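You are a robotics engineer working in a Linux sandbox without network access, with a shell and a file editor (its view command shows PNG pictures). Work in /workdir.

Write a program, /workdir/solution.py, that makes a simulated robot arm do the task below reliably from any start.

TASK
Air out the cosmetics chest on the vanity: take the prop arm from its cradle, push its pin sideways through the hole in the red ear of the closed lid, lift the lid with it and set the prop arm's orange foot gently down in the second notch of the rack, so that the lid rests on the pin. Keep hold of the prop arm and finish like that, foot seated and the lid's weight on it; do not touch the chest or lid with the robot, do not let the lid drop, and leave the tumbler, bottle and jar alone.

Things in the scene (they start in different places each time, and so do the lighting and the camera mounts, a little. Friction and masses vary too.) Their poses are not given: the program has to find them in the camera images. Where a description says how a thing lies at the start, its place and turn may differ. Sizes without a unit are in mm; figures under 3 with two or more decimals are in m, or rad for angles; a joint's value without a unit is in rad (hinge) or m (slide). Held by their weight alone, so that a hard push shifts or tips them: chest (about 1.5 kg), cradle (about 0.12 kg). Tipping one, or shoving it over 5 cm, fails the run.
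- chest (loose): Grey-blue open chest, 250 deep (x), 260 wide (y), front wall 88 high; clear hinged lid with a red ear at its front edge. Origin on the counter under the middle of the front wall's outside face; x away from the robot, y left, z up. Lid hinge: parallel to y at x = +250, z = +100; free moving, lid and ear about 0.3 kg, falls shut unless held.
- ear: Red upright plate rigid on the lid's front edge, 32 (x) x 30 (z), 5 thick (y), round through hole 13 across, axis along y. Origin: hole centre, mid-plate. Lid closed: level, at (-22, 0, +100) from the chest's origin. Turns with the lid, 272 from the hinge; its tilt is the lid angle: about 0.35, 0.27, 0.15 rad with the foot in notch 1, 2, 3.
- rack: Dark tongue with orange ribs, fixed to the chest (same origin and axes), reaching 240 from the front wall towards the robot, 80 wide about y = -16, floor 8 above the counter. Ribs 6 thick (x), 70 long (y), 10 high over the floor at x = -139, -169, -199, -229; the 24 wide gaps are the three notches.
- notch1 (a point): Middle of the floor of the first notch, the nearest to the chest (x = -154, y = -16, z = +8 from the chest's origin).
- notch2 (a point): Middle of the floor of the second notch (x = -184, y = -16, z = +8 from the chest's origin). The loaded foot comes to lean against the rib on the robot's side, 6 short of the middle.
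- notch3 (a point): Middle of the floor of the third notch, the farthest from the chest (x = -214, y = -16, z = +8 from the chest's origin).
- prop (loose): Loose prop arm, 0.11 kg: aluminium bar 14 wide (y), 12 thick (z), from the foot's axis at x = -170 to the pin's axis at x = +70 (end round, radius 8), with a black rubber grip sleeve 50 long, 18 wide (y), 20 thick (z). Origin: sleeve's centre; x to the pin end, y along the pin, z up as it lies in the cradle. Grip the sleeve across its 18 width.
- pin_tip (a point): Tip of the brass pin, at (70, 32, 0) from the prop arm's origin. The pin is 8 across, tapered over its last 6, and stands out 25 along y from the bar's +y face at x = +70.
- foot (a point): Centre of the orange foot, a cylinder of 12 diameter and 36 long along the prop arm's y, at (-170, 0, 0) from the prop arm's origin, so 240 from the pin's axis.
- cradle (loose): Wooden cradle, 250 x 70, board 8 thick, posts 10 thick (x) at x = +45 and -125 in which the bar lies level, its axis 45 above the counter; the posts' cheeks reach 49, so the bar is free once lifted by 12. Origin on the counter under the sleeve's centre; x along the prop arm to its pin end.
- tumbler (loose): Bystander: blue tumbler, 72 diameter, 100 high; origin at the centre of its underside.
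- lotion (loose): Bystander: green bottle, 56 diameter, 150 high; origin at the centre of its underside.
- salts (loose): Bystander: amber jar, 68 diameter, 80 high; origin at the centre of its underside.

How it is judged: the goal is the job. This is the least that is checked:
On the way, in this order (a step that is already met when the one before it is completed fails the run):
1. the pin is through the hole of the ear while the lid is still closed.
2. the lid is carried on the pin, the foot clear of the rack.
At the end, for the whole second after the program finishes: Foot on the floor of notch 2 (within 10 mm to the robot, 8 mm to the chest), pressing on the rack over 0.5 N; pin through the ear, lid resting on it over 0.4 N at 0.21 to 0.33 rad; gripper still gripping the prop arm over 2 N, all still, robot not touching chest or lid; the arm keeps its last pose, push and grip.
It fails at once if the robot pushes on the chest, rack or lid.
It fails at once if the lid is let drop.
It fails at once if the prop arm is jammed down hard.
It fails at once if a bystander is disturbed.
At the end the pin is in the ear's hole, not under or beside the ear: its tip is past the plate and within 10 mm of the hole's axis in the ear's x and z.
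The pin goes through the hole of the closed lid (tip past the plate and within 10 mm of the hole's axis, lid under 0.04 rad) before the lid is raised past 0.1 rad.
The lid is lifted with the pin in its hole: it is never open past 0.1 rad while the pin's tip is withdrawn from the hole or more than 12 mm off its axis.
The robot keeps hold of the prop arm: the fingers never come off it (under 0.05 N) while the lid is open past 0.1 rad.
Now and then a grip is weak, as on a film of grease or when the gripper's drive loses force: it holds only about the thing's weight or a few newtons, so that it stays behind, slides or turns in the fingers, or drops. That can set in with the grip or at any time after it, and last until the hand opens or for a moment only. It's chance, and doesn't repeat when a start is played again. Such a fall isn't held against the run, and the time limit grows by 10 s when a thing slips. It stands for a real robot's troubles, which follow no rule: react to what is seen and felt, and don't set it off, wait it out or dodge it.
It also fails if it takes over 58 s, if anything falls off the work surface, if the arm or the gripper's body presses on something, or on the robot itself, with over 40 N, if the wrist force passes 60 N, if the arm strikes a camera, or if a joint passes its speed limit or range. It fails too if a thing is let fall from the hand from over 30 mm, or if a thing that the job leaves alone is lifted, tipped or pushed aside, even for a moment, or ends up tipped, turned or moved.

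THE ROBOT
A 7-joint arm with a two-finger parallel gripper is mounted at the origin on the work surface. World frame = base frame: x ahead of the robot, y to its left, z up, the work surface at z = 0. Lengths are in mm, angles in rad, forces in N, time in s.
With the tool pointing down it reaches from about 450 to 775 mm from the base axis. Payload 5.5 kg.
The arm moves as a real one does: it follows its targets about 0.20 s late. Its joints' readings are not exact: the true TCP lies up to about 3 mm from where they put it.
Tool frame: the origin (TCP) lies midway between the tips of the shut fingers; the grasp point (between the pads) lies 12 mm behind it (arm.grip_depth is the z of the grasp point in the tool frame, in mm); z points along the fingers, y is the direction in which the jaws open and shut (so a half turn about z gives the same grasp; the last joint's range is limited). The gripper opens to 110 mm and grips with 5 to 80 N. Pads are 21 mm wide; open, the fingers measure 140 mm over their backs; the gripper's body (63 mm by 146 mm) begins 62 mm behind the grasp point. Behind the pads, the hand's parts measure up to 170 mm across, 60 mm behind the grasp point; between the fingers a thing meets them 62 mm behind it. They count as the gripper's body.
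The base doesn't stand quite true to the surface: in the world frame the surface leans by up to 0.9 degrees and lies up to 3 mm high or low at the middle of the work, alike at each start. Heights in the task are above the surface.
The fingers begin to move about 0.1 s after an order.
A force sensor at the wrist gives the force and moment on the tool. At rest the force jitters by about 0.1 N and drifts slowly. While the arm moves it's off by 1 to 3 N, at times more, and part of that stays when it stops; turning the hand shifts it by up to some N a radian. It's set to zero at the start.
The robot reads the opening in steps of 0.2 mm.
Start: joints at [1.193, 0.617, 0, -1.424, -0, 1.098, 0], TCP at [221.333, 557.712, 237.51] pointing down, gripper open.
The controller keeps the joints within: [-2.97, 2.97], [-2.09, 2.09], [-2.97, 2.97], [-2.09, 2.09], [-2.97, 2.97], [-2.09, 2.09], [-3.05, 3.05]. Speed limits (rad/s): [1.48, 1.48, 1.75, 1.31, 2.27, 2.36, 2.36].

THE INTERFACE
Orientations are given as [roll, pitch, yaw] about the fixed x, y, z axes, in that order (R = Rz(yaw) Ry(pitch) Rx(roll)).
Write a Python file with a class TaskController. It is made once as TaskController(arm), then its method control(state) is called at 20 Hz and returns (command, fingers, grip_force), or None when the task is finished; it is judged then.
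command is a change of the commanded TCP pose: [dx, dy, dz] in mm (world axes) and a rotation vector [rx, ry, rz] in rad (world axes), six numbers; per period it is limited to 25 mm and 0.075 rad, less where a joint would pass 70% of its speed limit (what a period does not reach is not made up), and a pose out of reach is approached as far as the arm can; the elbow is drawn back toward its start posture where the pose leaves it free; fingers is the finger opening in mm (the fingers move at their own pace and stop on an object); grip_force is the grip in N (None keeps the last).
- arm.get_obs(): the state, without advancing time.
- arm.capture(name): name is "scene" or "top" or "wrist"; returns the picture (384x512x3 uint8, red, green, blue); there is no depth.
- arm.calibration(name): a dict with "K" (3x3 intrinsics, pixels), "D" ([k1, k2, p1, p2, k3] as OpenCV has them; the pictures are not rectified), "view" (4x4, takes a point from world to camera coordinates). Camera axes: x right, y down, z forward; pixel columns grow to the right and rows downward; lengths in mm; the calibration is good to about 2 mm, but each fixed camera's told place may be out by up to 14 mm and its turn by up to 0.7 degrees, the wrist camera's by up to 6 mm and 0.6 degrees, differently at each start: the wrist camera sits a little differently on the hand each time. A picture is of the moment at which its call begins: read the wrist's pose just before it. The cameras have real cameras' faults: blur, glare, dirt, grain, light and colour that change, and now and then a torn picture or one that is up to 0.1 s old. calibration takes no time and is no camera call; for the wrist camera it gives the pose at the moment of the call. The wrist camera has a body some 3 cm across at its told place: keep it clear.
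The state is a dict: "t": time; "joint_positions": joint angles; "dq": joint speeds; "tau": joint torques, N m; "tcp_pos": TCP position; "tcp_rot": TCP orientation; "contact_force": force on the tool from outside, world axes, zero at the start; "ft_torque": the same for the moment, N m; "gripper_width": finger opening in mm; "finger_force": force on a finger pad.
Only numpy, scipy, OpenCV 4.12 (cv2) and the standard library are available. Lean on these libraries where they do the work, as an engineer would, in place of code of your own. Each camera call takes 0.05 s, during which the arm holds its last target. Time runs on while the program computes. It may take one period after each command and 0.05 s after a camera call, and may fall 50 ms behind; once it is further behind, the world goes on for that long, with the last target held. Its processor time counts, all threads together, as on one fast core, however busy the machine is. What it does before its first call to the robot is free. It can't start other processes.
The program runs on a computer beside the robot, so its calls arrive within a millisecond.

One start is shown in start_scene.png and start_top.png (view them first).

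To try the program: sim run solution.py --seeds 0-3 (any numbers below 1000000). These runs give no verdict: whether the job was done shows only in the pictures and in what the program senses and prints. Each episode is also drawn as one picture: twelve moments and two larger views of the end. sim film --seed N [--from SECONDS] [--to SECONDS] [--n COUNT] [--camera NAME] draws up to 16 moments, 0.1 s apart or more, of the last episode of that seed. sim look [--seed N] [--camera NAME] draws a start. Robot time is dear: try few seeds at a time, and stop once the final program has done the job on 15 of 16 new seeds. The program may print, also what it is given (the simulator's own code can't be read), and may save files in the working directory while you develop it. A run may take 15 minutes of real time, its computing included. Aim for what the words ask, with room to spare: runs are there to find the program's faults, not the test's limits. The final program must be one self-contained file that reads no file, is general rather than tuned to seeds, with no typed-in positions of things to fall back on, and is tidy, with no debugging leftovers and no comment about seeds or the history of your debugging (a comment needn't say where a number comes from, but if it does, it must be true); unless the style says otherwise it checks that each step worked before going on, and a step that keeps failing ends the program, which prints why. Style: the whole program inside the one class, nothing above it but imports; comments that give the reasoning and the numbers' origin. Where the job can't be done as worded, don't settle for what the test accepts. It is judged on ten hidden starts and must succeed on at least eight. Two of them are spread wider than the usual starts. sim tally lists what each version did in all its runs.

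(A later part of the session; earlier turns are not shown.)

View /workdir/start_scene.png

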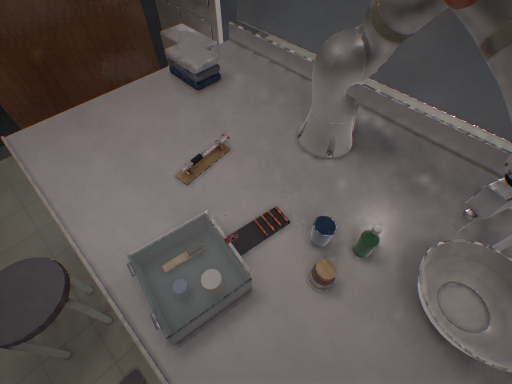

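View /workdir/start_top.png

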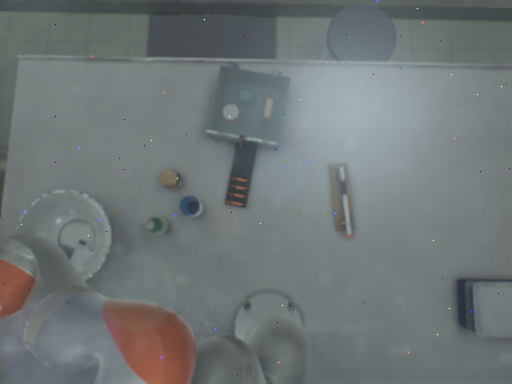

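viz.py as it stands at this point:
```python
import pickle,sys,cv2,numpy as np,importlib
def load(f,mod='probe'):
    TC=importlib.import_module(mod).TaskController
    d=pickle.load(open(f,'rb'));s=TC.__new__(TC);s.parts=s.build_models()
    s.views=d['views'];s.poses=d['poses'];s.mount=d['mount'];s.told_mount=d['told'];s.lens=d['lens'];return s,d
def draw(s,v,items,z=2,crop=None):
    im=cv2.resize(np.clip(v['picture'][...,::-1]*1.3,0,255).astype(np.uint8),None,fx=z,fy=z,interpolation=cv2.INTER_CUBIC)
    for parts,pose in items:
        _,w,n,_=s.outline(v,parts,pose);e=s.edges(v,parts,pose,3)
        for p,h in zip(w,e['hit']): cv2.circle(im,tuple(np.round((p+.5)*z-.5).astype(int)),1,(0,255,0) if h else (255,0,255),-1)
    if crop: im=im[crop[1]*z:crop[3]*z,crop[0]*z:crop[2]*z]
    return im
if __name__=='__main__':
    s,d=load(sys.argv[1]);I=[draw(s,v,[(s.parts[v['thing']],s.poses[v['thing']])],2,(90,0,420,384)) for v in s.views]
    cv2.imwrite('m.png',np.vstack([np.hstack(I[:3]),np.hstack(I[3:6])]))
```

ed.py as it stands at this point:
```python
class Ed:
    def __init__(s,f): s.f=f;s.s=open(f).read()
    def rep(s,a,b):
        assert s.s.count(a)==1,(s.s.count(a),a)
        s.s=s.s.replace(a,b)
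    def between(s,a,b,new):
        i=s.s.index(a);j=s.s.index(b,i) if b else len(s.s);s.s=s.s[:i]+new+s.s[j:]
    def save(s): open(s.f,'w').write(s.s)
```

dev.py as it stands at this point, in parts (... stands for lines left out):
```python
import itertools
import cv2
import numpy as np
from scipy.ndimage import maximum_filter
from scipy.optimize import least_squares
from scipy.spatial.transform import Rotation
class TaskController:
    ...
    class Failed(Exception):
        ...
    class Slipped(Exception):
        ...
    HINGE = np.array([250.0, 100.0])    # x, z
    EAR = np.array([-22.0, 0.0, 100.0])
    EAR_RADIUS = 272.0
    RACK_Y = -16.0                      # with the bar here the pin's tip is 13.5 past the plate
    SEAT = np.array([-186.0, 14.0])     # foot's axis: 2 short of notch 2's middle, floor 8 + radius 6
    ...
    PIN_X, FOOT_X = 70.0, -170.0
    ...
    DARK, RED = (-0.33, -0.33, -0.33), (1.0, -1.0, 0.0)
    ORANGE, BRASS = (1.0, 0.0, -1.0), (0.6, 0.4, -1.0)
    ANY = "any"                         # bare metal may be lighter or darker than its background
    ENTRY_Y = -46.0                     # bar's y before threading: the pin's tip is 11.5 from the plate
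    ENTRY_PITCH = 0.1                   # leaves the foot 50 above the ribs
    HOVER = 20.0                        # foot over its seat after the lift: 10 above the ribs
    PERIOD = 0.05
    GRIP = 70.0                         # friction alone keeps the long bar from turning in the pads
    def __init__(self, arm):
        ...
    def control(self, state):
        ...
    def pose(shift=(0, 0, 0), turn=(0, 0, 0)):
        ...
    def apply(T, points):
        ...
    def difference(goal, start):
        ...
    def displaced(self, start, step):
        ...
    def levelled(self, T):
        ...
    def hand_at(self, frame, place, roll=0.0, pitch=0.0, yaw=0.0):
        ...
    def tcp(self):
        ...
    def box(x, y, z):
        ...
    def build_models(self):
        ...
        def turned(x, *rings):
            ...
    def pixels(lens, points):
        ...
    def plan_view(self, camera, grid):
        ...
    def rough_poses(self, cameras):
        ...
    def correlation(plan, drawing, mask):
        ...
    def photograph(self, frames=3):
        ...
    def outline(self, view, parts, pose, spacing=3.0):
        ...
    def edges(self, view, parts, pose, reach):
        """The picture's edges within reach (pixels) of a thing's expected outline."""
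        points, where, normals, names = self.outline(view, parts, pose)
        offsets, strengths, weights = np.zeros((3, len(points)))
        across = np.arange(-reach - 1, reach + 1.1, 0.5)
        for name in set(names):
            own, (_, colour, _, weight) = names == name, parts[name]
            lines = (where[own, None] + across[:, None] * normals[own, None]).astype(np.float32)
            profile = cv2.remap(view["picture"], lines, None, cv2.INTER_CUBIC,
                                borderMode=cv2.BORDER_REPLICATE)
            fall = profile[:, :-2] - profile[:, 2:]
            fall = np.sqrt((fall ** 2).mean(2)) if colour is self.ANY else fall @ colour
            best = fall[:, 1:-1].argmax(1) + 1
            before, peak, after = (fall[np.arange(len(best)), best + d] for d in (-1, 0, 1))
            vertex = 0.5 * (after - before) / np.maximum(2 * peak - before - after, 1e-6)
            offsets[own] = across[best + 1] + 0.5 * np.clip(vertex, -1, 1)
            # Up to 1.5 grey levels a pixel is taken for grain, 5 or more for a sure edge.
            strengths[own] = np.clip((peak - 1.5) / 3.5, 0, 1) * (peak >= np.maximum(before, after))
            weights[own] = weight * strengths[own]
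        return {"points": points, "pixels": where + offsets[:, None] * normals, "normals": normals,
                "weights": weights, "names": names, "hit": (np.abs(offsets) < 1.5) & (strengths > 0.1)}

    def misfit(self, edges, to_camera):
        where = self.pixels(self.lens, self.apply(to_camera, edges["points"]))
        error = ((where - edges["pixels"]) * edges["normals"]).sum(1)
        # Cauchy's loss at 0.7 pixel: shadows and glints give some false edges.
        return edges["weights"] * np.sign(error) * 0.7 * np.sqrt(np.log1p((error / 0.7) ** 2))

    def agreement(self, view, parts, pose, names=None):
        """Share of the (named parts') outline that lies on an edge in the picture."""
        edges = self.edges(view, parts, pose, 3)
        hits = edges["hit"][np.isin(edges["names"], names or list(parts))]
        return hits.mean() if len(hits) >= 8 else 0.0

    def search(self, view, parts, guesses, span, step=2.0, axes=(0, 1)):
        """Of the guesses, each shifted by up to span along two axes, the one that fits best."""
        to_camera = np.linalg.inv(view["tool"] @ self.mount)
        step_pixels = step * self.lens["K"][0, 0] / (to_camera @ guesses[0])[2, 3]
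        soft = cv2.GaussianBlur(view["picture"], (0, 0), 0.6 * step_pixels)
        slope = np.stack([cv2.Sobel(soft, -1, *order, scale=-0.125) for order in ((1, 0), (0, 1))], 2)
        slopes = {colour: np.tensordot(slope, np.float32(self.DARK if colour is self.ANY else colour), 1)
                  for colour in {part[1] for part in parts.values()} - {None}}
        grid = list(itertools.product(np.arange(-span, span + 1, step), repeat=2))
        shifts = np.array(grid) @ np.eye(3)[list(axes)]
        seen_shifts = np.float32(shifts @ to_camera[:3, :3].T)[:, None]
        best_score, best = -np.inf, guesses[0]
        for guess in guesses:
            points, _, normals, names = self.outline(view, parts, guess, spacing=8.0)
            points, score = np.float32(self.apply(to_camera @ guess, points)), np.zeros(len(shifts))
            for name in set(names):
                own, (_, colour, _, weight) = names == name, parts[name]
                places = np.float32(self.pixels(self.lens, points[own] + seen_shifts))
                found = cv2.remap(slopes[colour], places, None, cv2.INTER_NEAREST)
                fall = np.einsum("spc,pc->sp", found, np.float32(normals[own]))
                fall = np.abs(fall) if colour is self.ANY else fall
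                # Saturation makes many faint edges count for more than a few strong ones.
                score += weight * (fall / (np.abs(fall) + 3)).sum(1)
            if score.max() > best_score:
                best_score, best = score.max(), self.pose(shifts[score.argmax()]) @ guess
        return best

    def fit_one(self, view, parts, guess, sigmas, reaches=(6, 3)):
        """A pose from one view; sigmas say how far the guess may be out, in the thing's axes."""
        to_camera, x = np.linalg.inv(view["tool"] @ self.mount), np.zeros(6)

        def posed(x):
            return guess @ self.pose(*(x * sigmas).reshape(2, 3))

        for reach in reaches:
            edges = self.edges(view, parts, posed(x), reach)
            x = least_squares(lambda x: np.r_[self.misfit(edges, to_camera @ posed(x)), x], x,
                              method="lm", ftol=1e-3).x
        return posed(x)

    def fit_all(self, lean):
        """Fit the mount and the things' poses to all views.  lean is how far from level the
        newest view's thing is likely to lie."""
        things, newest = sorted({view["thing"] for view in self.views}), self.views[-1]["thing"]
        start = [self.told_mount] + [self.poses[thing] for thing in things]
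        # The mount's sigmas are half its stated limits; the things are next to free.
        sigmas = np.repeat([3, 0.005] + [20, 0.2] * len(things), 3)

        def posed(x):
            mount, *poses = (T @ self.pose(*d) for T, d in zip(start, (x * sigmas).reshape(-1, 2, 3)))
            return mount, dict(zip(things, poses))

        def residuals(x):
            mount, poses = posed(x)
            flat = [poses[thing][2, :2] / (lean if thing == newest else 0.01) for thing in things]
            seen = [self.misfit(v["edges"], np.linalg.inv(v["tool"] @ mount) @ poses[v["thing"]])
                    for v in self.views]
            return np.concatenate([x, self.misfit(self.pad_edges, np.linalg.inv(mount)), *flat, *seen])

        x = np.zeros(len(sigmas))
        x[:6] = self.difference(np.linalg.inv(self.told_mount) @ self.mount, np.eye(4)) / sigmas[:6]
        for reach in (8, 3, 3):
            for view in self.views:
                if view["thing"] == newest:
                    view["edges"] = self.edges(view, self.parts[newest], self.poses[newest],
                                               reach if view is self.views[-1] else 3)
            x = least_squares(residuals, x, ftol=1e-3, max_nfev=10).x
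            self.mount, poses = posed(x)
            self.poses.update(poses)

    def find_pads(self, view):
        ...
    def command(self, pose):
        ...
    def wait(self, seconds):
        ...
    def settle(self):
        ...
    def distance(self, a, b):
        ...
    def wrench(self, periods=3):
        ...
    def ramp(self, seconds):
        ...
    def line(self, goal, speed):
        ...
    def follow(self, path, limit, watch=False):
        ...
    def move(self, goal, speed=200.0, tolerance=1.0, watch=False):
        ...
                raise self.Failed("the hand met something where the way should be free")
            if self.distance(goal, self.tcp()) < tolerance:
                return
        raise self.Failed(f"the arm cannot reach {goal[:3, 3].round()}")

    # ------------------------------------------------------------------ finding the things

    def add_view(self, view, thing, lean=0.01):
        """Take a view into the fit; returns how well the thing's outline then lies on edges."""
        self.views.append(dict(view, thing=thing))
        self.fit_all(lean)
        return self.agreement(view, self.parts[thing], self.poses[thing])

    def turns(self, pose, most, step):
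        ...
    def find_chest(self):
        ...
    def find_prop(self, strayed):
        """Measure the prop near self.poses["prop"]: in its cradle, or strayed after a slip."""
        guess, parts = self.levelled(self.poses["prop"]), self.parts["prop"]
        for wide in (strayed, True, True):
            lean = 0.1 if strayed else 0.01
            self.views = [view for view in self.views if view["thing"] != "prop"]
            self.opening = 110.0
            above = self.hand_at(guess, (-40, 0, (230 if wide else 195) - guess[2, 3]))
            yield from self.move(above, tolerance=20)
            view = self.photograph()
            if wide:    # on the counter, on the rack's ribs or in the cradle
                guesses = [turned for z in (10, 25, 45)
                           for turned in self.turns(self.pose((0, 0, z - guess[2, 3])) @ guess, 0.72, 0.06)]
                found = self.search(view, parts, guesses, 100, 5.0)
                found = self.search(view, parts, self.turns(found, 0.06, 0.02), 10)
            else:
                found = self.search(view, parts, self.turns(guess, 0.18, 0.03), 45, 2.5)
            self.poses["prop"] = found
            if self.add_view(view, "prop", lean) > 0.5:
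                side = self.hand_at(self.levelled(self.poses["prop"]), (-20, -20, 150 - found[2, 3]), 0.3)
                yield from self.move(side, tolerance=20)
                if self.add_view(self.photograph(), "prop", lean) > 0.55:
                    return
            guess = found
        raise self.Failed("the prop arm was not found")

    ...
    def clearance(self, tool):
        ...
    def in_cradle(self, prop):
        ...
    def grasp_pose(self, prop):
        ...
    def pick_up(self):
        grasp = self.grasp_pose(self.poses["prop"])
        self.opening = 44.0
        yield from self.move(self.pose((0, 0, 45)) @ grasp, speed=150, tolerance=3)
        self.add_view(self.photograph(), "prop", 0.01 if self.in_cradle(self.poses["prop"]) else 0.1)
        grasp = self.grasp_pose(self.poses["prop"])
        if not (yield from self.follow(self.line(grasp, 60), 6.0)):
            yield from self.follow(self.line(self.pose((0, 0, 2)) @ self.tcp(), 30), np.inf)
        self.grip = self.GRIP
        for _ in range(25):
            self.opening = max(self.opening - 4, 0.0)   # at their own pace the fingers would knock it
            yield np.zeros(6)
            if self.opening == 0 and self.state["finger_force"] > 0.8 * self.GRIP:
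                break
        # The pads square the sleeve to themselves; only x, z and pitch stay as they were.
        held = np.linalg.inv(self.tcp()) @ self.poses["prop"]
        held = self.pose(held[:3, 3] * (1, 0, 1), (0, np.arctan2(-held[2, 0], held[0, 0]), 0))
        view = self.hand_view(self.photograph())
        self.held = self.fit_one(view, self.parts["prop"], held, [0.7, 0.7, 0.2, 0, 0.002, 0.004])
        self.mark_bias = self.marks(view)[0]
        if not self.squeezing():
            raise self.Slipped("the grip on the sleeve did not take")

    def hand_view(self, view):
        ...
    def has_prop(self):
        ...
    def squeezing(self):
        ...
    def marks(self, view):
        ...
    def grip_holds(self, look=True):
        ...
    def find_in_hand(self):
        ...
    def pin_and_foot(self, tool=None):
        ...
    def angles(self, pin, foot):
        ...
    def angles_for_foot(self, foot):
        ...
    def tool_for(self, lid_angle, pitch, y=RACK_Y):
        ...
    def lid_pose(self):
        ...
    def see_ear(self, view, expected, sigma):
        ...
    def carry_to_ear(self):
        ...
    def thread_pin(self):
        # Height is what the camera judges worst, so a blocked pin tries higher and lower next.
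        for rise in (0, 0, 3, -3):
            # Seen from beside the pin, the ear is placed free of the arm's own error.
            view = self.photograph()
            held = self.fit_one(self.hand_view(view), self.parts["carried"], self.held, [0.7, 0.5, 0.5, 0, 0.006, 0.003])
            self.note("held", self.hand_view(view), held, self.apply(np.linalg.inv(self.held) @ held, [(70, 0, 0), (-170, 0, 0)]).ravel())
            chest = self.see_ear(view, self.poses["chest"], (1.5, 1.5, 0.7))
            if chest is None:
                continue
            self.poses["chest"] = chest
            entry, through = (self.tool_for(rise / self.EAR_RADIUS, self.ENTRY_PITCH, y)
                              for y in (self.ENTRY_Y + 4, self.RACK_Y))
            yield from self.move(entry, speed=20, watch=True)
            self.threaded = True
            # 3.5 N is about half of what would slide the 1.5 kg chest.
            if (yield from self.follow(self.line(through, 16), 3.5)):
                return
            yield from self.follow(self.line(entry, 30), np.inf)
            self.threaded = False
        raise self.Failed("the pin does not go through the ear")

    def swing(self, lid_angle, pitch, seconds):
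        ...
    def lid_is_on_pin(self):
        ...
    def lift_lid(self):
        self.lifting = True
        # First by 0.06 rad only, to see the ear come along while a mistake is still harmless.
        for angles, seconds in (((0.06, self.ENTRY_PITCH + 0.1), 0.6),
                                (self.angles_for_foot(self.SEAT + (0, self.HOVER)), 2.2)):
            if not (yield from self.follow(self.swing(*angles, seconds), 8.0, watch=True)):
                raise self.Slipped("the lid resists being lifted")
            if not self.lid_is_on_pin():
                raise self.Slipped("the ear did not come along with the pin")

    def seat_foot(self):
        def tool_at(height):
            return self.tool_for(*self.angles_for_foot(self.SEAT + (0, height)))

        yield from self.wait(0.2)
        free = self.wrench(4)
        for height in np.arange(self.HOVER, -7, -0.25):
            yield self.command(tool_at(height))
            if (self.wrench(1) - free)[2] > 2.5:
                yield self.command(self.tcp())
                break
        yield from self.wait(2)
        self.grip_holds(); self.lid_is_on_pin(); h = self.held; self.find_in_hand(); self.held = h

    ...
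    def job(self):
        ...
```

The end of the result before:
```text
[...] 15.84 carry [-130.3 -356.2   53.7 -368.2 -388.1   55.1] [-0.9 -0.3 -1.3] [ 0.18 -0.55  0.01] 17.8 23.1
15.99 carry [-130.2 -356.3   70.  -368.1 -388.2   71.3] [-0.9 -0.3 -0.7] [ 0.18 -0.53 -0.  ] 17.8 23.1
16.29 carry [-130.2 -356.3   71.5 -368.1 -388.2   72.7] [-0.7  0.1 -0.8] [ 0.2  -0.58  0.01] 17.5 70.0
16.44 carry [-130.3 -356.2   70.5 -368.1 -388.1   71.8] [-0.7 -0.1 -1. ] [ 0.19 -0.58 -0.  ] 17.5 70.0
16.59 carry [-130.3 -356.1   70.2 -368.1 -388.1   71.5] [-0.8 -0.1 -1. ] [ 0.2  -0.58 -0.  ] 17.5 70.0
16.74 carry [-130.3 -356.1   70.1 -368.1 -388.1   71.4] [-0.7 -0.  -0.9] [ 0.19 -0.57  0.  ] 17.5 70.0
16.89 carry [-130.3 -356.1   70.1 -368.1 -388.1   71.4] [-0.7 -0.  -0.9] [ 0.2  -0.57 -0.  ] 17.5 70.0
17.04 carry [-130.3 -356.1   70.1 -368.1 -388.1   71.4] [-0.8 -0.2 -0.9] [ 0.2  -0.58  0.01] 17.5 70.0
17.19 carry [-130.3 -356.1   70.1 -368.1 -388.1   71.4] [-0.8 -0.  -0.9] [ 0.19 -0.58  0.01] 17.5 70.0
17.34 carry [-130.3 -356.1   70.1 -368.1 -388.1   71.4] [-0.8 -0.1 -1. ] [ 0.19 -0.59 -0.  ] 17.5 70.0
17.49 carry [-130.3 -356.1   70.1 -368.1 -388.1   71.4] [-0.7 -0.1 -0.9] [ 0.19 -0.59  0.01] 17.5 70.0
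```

```bash
cd /workdir; cat > cal.py <<'E'

import pickle
np.set_printoptions(precision=2,suppress=True,linewidth=200)
_B=TaskController
class TaskController(_B):
    def note(s,*a): pass
    def photograph(s,frames=3):
        v=super().photograph(frames);v['raw']=np.median([s.arm.capture('wrist') for _ in range(3)],0).astype(np.uint8);v['q']=s.state['joint_positions'];return v
    def touch(s,T,name):
        yield from s.move(s.pose((0,0,40))@T,tolerance=5)
        yield from s.move(s.pose((0,0,8))@T,60,tolerance=5);f=s.wrench()
        for k in range(80):
            yield s.command(s.pose((0,0,-.2))@s.target)
            if (s.wrench(1)-f)[2]>1.5: break
        print(name,'expected',T[:3,3],'touched',s.tcp()[2,3]-T[2,3])
        yield from s.follow(s.line(s.pose((0,0,130-T[2,3]))@T,150),np.inf)
    def job(s):
        yield from s.find_chest()
        C=s.levelled(s.poses['chest']);X=[]
        for st in (((-100,-46,100),0,.25,0),((-100,46,105),0,.25,0),((-190,-16,60),0,0,0)):
            yield from s.move(s.hand_at(C,*st),tolerance=20);X.append(dict(s.photograph(),thing='chest'))
        yield from s.move(s.hand_at(C,(-150,-16,180)),tolerance=20)
        yield from s.find_prop(False)
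        P=s.levelled(s.poses['prop'])
        for st in (((0,35,50),0,0,0),((0,-35,50),0,0,0),((0,0,35),0,.35,0)):
            yield from s.move(s.hand_at(P,*st),tolerance=20);X.append(dict(s.photograph(),thing='prop'))
        s.add_view(X[-1],'prop');s.views.pop();P=s.levelled(s.poses['prop'])
        s.opening=0
        yield from s.touch(s.hand_at(P,(0,0,10)),'sleeve')
        yield from s.move(s.hand_at(C,(-90,-95,130)),tolerance=20)
        yield from s.touch(s.hand_at(C,(-90,-95,0)),'table')
        pickle.dump(dict(views=s.views+X,poses=s.poses,mount=s.mount,told=s.told_mount,lens=s.lens),open('d/c_%d.pkl'%C[1,3],'wb'))
E
cat dev.py cal.py > calib.py; sim run calib.py --seeds 0-1; ls d/c_*
```

```text
seed 0: ran (38.01 s, 1.36 s of it while the program computed)
  peaks (forces smoothed over 0.04 s; joint_speed as a share of its limit): {'wrist_N': 15.47, 'joint_speed': 0.69}
  printed:
    sleeve expected [ 557.4  -211.74   50.54] touched -0.27638830854854746
    table expected [588.66  40.51  -1.58] touched -2.051140368973472
    Done: the foot is seated in notch 2 and the lid rests on the pin.
seed 1: ran (38.13 s, 1.23 s of it while the program computed)
  peaks (forces smoothed over 0.04 s; joint_speed as a share of its limit): {'wrist_N': 13.29, 'joint_speed': 0.69}
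  printed:
    sleeve expected [ 554.25 -238.32   50.92] touched -0.7401606169151194
    table expected [617.67  47.93  -1.73] touched -1.7216449790073831
    Done: the foot is seated in notch 2 and the lid rests on the pin.
seed 0 drawn, picture: /workdir/pics/film_15_0.png
seed 1 drawn, picture: /workdir/pics/film_15_1.png
2 run
d/c_118.pkl
d/c_156.pkl
```

```bash
cd /workdir; cat > t2.py <<'E'
from viz import *
import glob,copy
from scipy.optimize import least_squares
np.set_printoptions(precision=2,suppress=True,linewidth=200)
for gam,sk in ((1,[1e-4]*6),(1.5,[1e-4]*6),(2,[1e-4]*6),(2,[10,2,6,6,.05,.05]),(1.5,[10,2,6,6,.05,.05])):
  print('=====',gam,sk);O=[]
  for f in ('118','156'):
    s,d=load(f'd/c_{f}.pkl');V=list(s.views)
    for v in V:
        p=v['raw'].astype(np.float32);m=p.mean();v['picture']=cv2.GaussianBlur(m*(p/m)**gam/gam**.5,(0,0),.8)
    m=s.mount;s.mount=s.told_mount;s.find_pads(V[0]);s.mount=m
    P0=dict(s.poses)
    T0=[v['tool'] for v in V];L0=copy.deepcopy(s.lens);n=len(V)
    G=['ear','rib','rac','sle','nec','hea','pin','sha','foo','pad']
    sig=np.r_[np.repeat([3,.005,20,.01,20,.01],3),sk,[1]*10,[.3]*3*n];sig[15:17]=.002
    def setx(x):
        y=x*sig;s.mount=s.told_mount@s.pose(y[:3],y[3:6]);s.poses={'chest':s.displaced(s.levelled(P0['chest']),y[6:12]),'prop':s.displaced(s.levelled(P0['prop']),y[12:18]+[0,0,0,y[9],y[10],0])}
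        for i,v in enumerate(V): v['tool']=s.pose(y[34+3*i:37+3*i])@T0[i]
        s.lens=dict(K=L0['K']+[[y[18],0,y[20]],[0,y[18]+y[19],y[21]],[0,0,0]],D=L0['D']+[y[22],y[23],0,0,0]);return y
    def raw(e,T,y):
        if 'g' not in e: e['g']=np.array([G.index(n[:3]) for n in e['names']])
        return (((s.pixels(s.lens,s.apply(T,e['points']))-e['pixels'])*e['normals']).sum(1)+y[24+e['g']])*e['weights']
    def res(x):
        y=setx(x);return [raw(s.pad_edges,np.linalg.inv(s.mount),y)]+[raw(v['edges'],np.linalg.inv(v['tool']@s.mount)@s.poses[v['thing']],y) for v in V]
    x=np.zeros(len(sig))
    for it in range(6):
        setx(x)
        for v in V: v['edges']=s.edges(v,s.parts[v['thing']],s.poses[v['thing']],6 if it<2 else 4)
        w=1.5/np.sqrt(1+(np.concatenate(res(x))/(2 if it<2 else .7))**2)
        r=least_squares(lambda x:np.r_[x,w*np.concatenate(res(x))],x,max_nfev=4);x=r.x
    y=setx(x)
    print(f,round(r.cost),'mount',s.difference(s.mount,s.told_mount)*[1,1,1,1e3,1e3,1e3],'K',y[18:24]*[1,1,1,1,100,100],'grow',y[24:34]);print('  ',[s.difference(p,np.eye(4))[2:5]*[1,1e3,1e3] for p in s.poses.values()],np.array([np.abs(r).mean() for r in res(x)]),'ear',s.apply(s.poses['chest'],s.EAR)-s.apply(P0['chest'],s.EAR), 'rms off',y[34:].std())
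    for v in V: v['picture']=v['raw'].astype(np.float32)*(100/v['raw'].mean())
    O.append(np.hstack([draw(s,V[i],[(s.parts[V[i]['thing']],s.poses[V[i]['thing']])],4,c) for i,c in ((5,(40,20,170,230)),(8,(270,60,400,270)),(10,(140,70,290,280)))]))
cv2.imwrite('m.png',np.vstack(O))
E
python3 t2.py
```

View /workdir/m.png

```text
===== 1 [0.0001, 0.0001, 0.0001, 0.0001, 0.0001, 0.0001]
118 327 mount [-3.21  1.43  1.58  8.19 -4.49  6.56] K [-0. -0. -0.  0.  0.  0.] grow [ 0.66  0.38 -0.82 -0.63  0.11  0.42 -0.53  0.32 -0.05 -0.32]
   [array([-1.42,  2.31, -7.13]), array([40.13,  2.65, -8.04])] [0.27 0.25 0.19 0.29 0.3  0.58 0.16 0.34 0.18 0.59 0.55 0.33] ear [ 0.86 -0.6  -0.11] rms off 0.2664721847340591
156 449 mount [-2.93 -0.43 -0.63 28.67 -3.49 -5.14] K [-0. -0. -0.  0. -0. -0.] grow [-1.04  0.29  0.55 -0.18  0.08  0.15 -1.87 -0.48 -0.48  0.1 ]
   [array([ -5.33, -12.17,  10.33]), array([ 40.53, -12.91,  11.98])] [0.28 0.48 0.41 0.28 0.8  0.87 0.14 0.22 0.14 0.47 0.84 0.51] ear [ 2.21 -4.26 -3.74] rms off 0.795871646653169
===== 1.5 [0.0001, 0.0001, 0.0001, 0.0001, 0.0001, 0.0001]
118 295 mount [-3.13  1.29  1.65  7.36 -4.59  6.75] K [-0. -0. -0.  0.  0.  0.] grow [ 0.62  0.2  -0.73 -0.54 -0.06  0.36 -0.67  0.23  0.25 -0.2 ]
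   [array([-1.39,  2.66, -7.71]), array([40.21,  2.91, -9.  ])] [0.26 0.18 0.2  0.2  0.31 0.58 0.14 0.24 0.15 0.6  0.55 0.33] ear [ 0.74 -0.62 -0.09] rms off 0.27171405564809975
156 435 mount [-2.77 -0.05 -0.72 30.97 -4.14 -5.05] K [-0. -0. -0.  0. -0. -0.] grow [-1.58  0.1   1.36 -0.38 -0.06  0.38 -2.64 -0.51 -0.3   0.22]
   [array([ -3.2 , -18.73,   2.12]), array([ 41.05, -19.95,   4.46])] [0.26 0.48 0.47 0.23 0.62 0.93 0.15 0.16 0.1  0.5  0.91 0.56] ear [ 2.27 -4.85 -1.78] rms off 0.7839620994443903
===== 2 [0.0001, 0.0001, 0.0001, 0.0001, 0.0001, 0.0001]
118 279 mount [-3.12  1.16  1.7   6.93 -4.48  7.45] K [-0.  0.  0.  0.  0.  0.] grow [ 0.72  0.09 -0.52 -0.44 -0.22  0.33 -0.83  0.12  0.44 -0.09]
   [array([-1.55,  1.83, -7.24]), array([40.2 ,  2.53, -8.93])] [0.26 0.2  0.22 0.14 0.3  0.59 0.13 0.17 0.13 0.62 0.56 0.35] ear [ 0.69 -0.67 -0.24] rms off 0.26688703971823025
156 426 mount [-2.7  -0.07 -0.52 30.65 -4.03 -5.11] K [-0. -0. -0. -0.  0.  0.] grow [-0.42 -0.03  0.64 -0.2  -0.39  0.4  -2.73 -0.51  0.26  0.41]
   [array([ -1.3 , -22.16,  -4.88]), array([ 41.01, -23.98,  -1.39])] [0.24 0.27 0.22 0.37 0.66 0.95 0.19 0.17 0.1  0.53 0.83 0.59] ear [ 1.88 -3.24 -0.04] rms off 0.774263126597319
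===== 2 [10, 2, 6, 6, 0.05, 0.05]
118 276 mount [-2.82  1.18  2.27  6.22 -5.58  7.7 ] K [-2.2   0.98 -0.33 -0.38  0.2   1.07] grow [ 0.64  0.09 -0.42 -0.4  -0.19  0.34 -0.83  0.15  0.54 -0.17]
   [array([-1.45,  1.56, -7.01]), array([40.26,  2.23, -8.7 ])] [0.25 0.18 0.2  0.14 0.31 0.57 0.13 0.18 0.13 0.6  0.55 0.34] ear [ 0.54 -0.63 -0.13] rms off 0.25983595161187006
156 386 mount [-2.57  1.1  -0.82  2.63 -1.71  7.89] K [  0.93  -2.63 -14.31   1.6    1.06  -3.66] grow [-0.55 -0.03  0.39 -0.62 -0.29  0.46 -2.84 -0.54 -0.46  0.45]
   [array([ -3.03, -23.22,   2.67]), array([ 41.81, -24.16,   3.73])] [0.32 0.39 0.28 0.4  0.44 0.83 0.13 0.18 0.13 0.45 0.71 0.66] ear [ 2.75 -5.31 -1.6 ] rms off 0.6807351410846545
===== 1.5 [10, 2, 6, 6, 0.05, 0.05]
118 290 mount [-2.82  1.3   2.35  4.12 -5.47  7.84] K [-2.22  0.82 -1.3  -0.36 -0.49  2.81] grow [ 0.52  0.21 -0.59 -0.51 -0.03  0.38 -0.67  0.26  0.33 -0.29]
   [array([-1.29,  2.38, -6.97]), array([40.32,  2.55, -8.29])] [0.24 0.17 0.17 0.2  0.32 0.56 0.15 0.24 0.15 0.59 0.54 0.32] ear [ 0.6  -0.64  0.03] rms off 0.27284625530578344
156 402 mount [-2.66  0.86 -0.59  5.51 -0.72  6.09] K [  0.89  -2.72 -12.66   1.77   0.37  -3.18] grow [-0.74  0.11  0.57 -0.74 -0.19  0.45 -2.84 -0.54 -0.42  0.27]
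   [array([ -2.78, -24.42,   2.56]), array([ 41.8 , -25.29,   4.39])] [0.35 0.41 0.36 0.39 0.44 0.88 0.17 0.18 0.11 0.47 0.65 0.58] ear [ 2.92 -5.3  -1.35] rms off 0.7322086163495941
```

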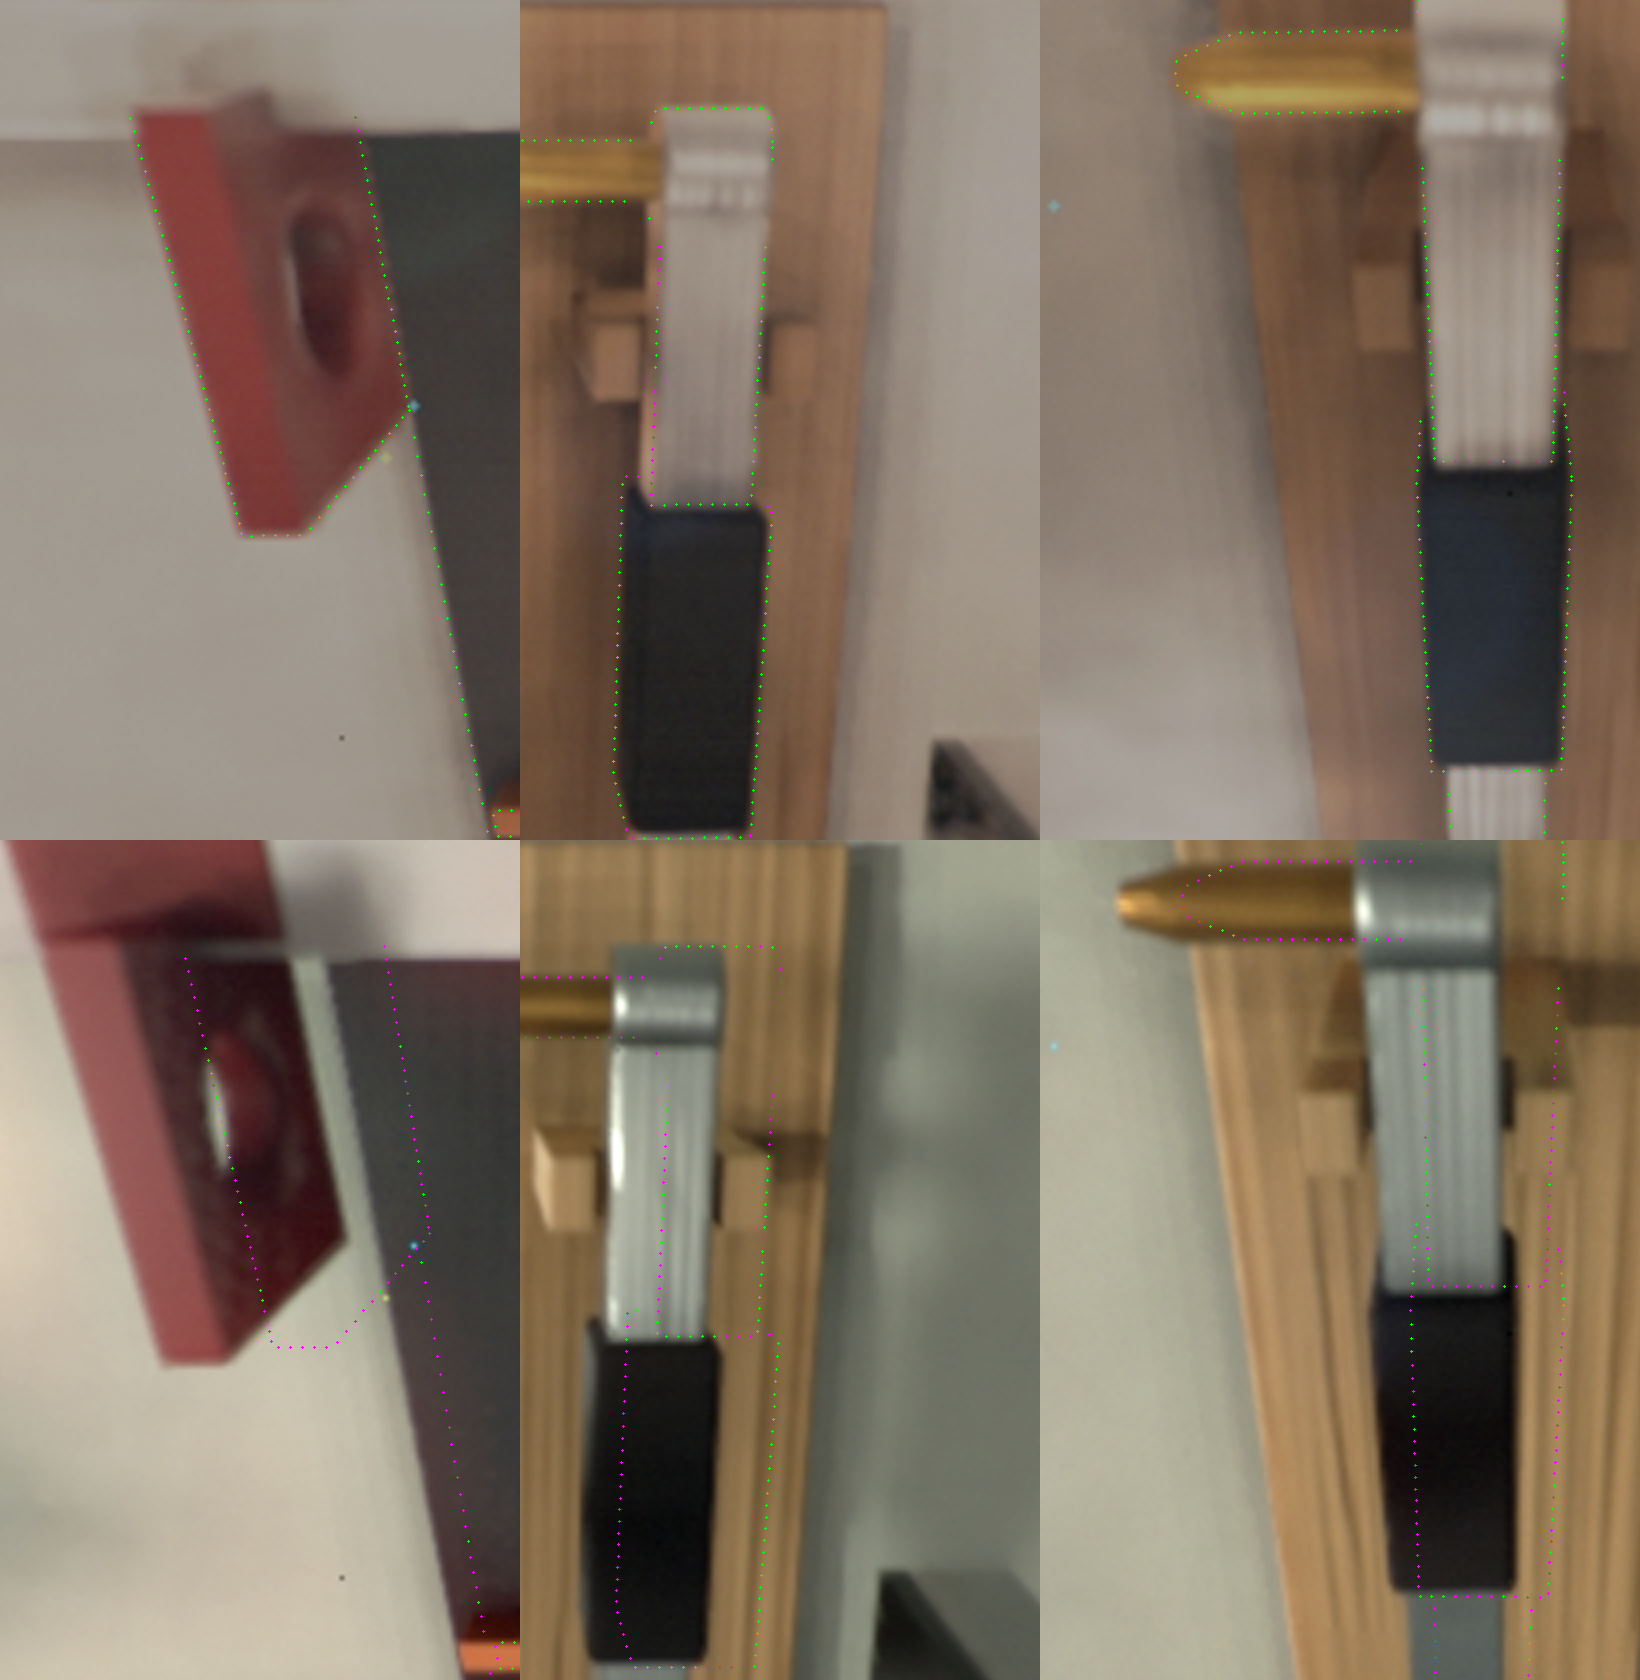

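```bash
cd /workdir; python3 - <<'E'
from ed import Ed
e=Ed('dev.py')
e.between('''            weights[own] = weight * strengths[own]''','    def agreement','''            weights[own] = weight * strengths[own]
        # Cauchy weights: shadows and glints give some false edges, mostly far from the true ones.
        weights /= np.hypot(1, 2.5 * offsets / reach)
        members = (names == np.unique(names)[:, None]).astype(float)
        return {"points": points, "pixels": where + offsets[:, None] * normals, "normals": normals,
                "weights": weights, "members": members, "hit": (np.abs(offsets) < 2) & (strengths > 0.1)}

    def misfit(self, edges, to_camera):
        """Weighted distances from outline to edges.  Blur and glare make a part look up to a pixel
        fatter or thinner all round; that is taken out, or it would be mistaken for depth."""
        where = self.pixels(self.lens, self.apply(to_camera, edges["points"]))
        error = ((where - edges["pixels"]) * edges["normals"]).sum(1)
        shares = edges["members"] * edges["weights"] ** 2
        swell = shares @ error / (shares.sum(1) + 1)
        return np.r_[edges["weights"] * (error - swell @ edges["members"]), swell]

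''')
e.between('    def agreement','    def search','''    def agreement(self, view, parts, pose):
        """Share of the outline that lies on an edge in the picture."""
        hits = self.edges(view, parts, pose, 3)["hit"]
        return hits.mean() if len(hits) >= 8 else 0.0

''')
e.rep("reaches=(6, 3)):","reaches=(7, 4, 3)):")
e.between('    def fit_all','        things, newest','''    def fit_all(self, cradled):
        """Fit the mount and the things' poses to all views."""
''')
e.between('            flat = [poses','            seen = [','''            flat = [poses["chest"][2, :2] / 0.01]       # the counter leans by up to 0.016 rad
            if "prop" in poses:                         # cradled, it lies parallel to the counter, 45 up
                prop = np.linalg.inv(poses["chest"]) @ poses["prop"]
                flat += [prop[2, :2] / (0.002 if cradled else 0.05), [cradled * (prop[2, 3] - 45)]]
''')
e.rep("for reach in (8, 3, 3):","for reach in (10, 5, 3, 3):")
e.rep("ftol=1e-3, max_nfev=10","max_nfev=2")
e.rep("def add_view(self, view, thing, lean=0.01)","def add_view(self, view, thing, cradled=True)")
e.rep("self.fit_all(lean)","self.fit_all(cradled)")
e.rep("            lean = 0.1 if strayed else 0.01\n","")
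e.s=e.s.replace('"prop", lean)','"prop", not strayed)')
e.rep('0.01 if self.in_cradle(self.poses["prop"]) else 0.1','self.in_cradle(self.poses["prop"])')
e.rep("(1.5, 1.5, 0.7)","(2, 2, 0)")
e.rep('''            # 3.5 N is about half of what would slide the 1.5 kg chest.
            if (yield from self.follow(self.line(through, 16), 3.5)):''','''            # A sideways push of under 3 N on the ear was seen to slew the chest.
            if (yield from self.follow(self.line(through, 12), 1.3)):''')
e.rep('''        self.lifting = True
''','''        self.lifting = True
        yield from self.follow(self.swing(0.025, self.ENTRY_PITCH, 2.5), 8.0)
''')
e.rep("np.arange(self.HOVER, -7, -0.25)","np.r_[np.arange(self.HOVER, 6, -0.6), np.arange(6, -7, -0.15)]")
e.save()
E
cat dev.py hook.py > probe.py; sim run probe.py --seeds 0-2
```

```text
seed 0: ran (22.11 s, 1.31 s of it while the program computed)
  peaks (forces smoothed over 0.04 s; joint_speed as a share of its limit): {'wrist_N': 1.99, 'joint_speed': 0.49}
  printed:
    8.1 find_chest [694.88 118.52  -2.37   0.01  -0.    -0.17] [1.0, 0.91, 0.89]
    11.8 find_prop [ 556.99 -211.24   39.84    0.     -0.      0.35] [0.95, 0.74]
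    15.2 pick_up [ -0.04  -0.11 -12.62] -0.35 17.472 70.0
    20.2 carry_to_ear
        held [  70.24    0.27    0.81 -169.75   -0.22   -1.63]
        ear [-0.55  1.04  0.  ] 0.47
        held [  70.18    0.28    0.72 -169.81   -0.2    -1.58]
        ear [-0.57  1.07  0.  ] 0.48
        held [  70.16    0.3     0.69 -169.83   -0.19   -1.69]
        ear [-0.34  1.11  0.  ] 0.34
        held [  70.18    0.26    0.8  -169.81   -0.12   -1.71]
        ear [-0.51  0.96  0.  ] 0.46
    Giving up: the pin does not go through the ear.
    d/r_695_117.pkl watch max [6.5  0.25 0.25 1.   1.   1.  ] min [ 0.   -0.25 -0.5   1.    1.    1.  ]
seed 1: ran (37.74 s, 1.44 s of it while the program computed)
  peaks (forces smoothed over 0.04 s; joint_speed as a share of its limit): {'wrist_N': 3.31, 'joint_speed': 0.62}
  printed:
    8.1 find_chest [692.02 156.33  -2.6   -0.     0.     0.16] [0.98, 0.88, 0.91]
    11.8 find_prop [ 554.57 -237.89   40.83    0.      0.      0.3 ] [0.89, 0.84]
    15.2 pick_up [ -0.34   0.23 -12.58] -0.34 17.472 70.0
    19.7 carry_to_ear
        held [  69.23   -0.66   -0.19 -170.76   -0.37   -0.96]
        ear [-0.22  1.98  0.  ] 0.59
    23.0 thread_pin
        ear [-0.54 -0.06 -0.03] 0.57
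        ear [-1.41 -0.4   0.85] 0.71
    30.0 lift_lid [ 0.22  0.7  -0.02 -1.66 -0.01  0.41  0.06]
        ear [-0.98  0.04 -0.04] 0.69
        held [-1.74 -0.24 -2.31 -0.   -0.02 -0.  ] 0.54
    35.9 seat_foot [-185.93  -16.13   13.47]
    Done: the foot is seated in notch 2 and the lid rests on the pin.
    d/r_692_158.pkl watch max [5.5  0.   0.25 1.   1.   1.  ] min [-5.25 -1.25 -0.25  1.    1.    1.  ]
seed 2: ran (20.06 s, 1.21 s of it while the program computed)
  peaks (forces smoothed over 0.04 s; joint_speed as a share of its limit): {'wrist_N': 2.08, 'joint_speed': 0.37}
  printed:
    8.5 find_chest [682.95  -3.72  -3.01   0.    -0.    -0.15] [0.99, 0.9, 0.97]
    11.8 find_prop [ 592.32 -213.37   40.9     0.     -0.      0.15] [0.9, 0.72]
    15.2 pick_up [ -0.03  -0.12 -12.64] -0.35 17.472 70.0
    Giving up: the prop slipped in the fingers.
    d/r_683_-4.pkl watch max [1. 0. 0. 1. 1. 1.] min [0. 0. 0. 1. 1. 1.]
seed 0 drawn, picture: /workdir/pics/film_18_0.png
seed 1 drawn, picture: /workdir/pics/film_18_1.png
seed 2 drawn, picture: /workdir/pics/film_18_2.png
3 run
```

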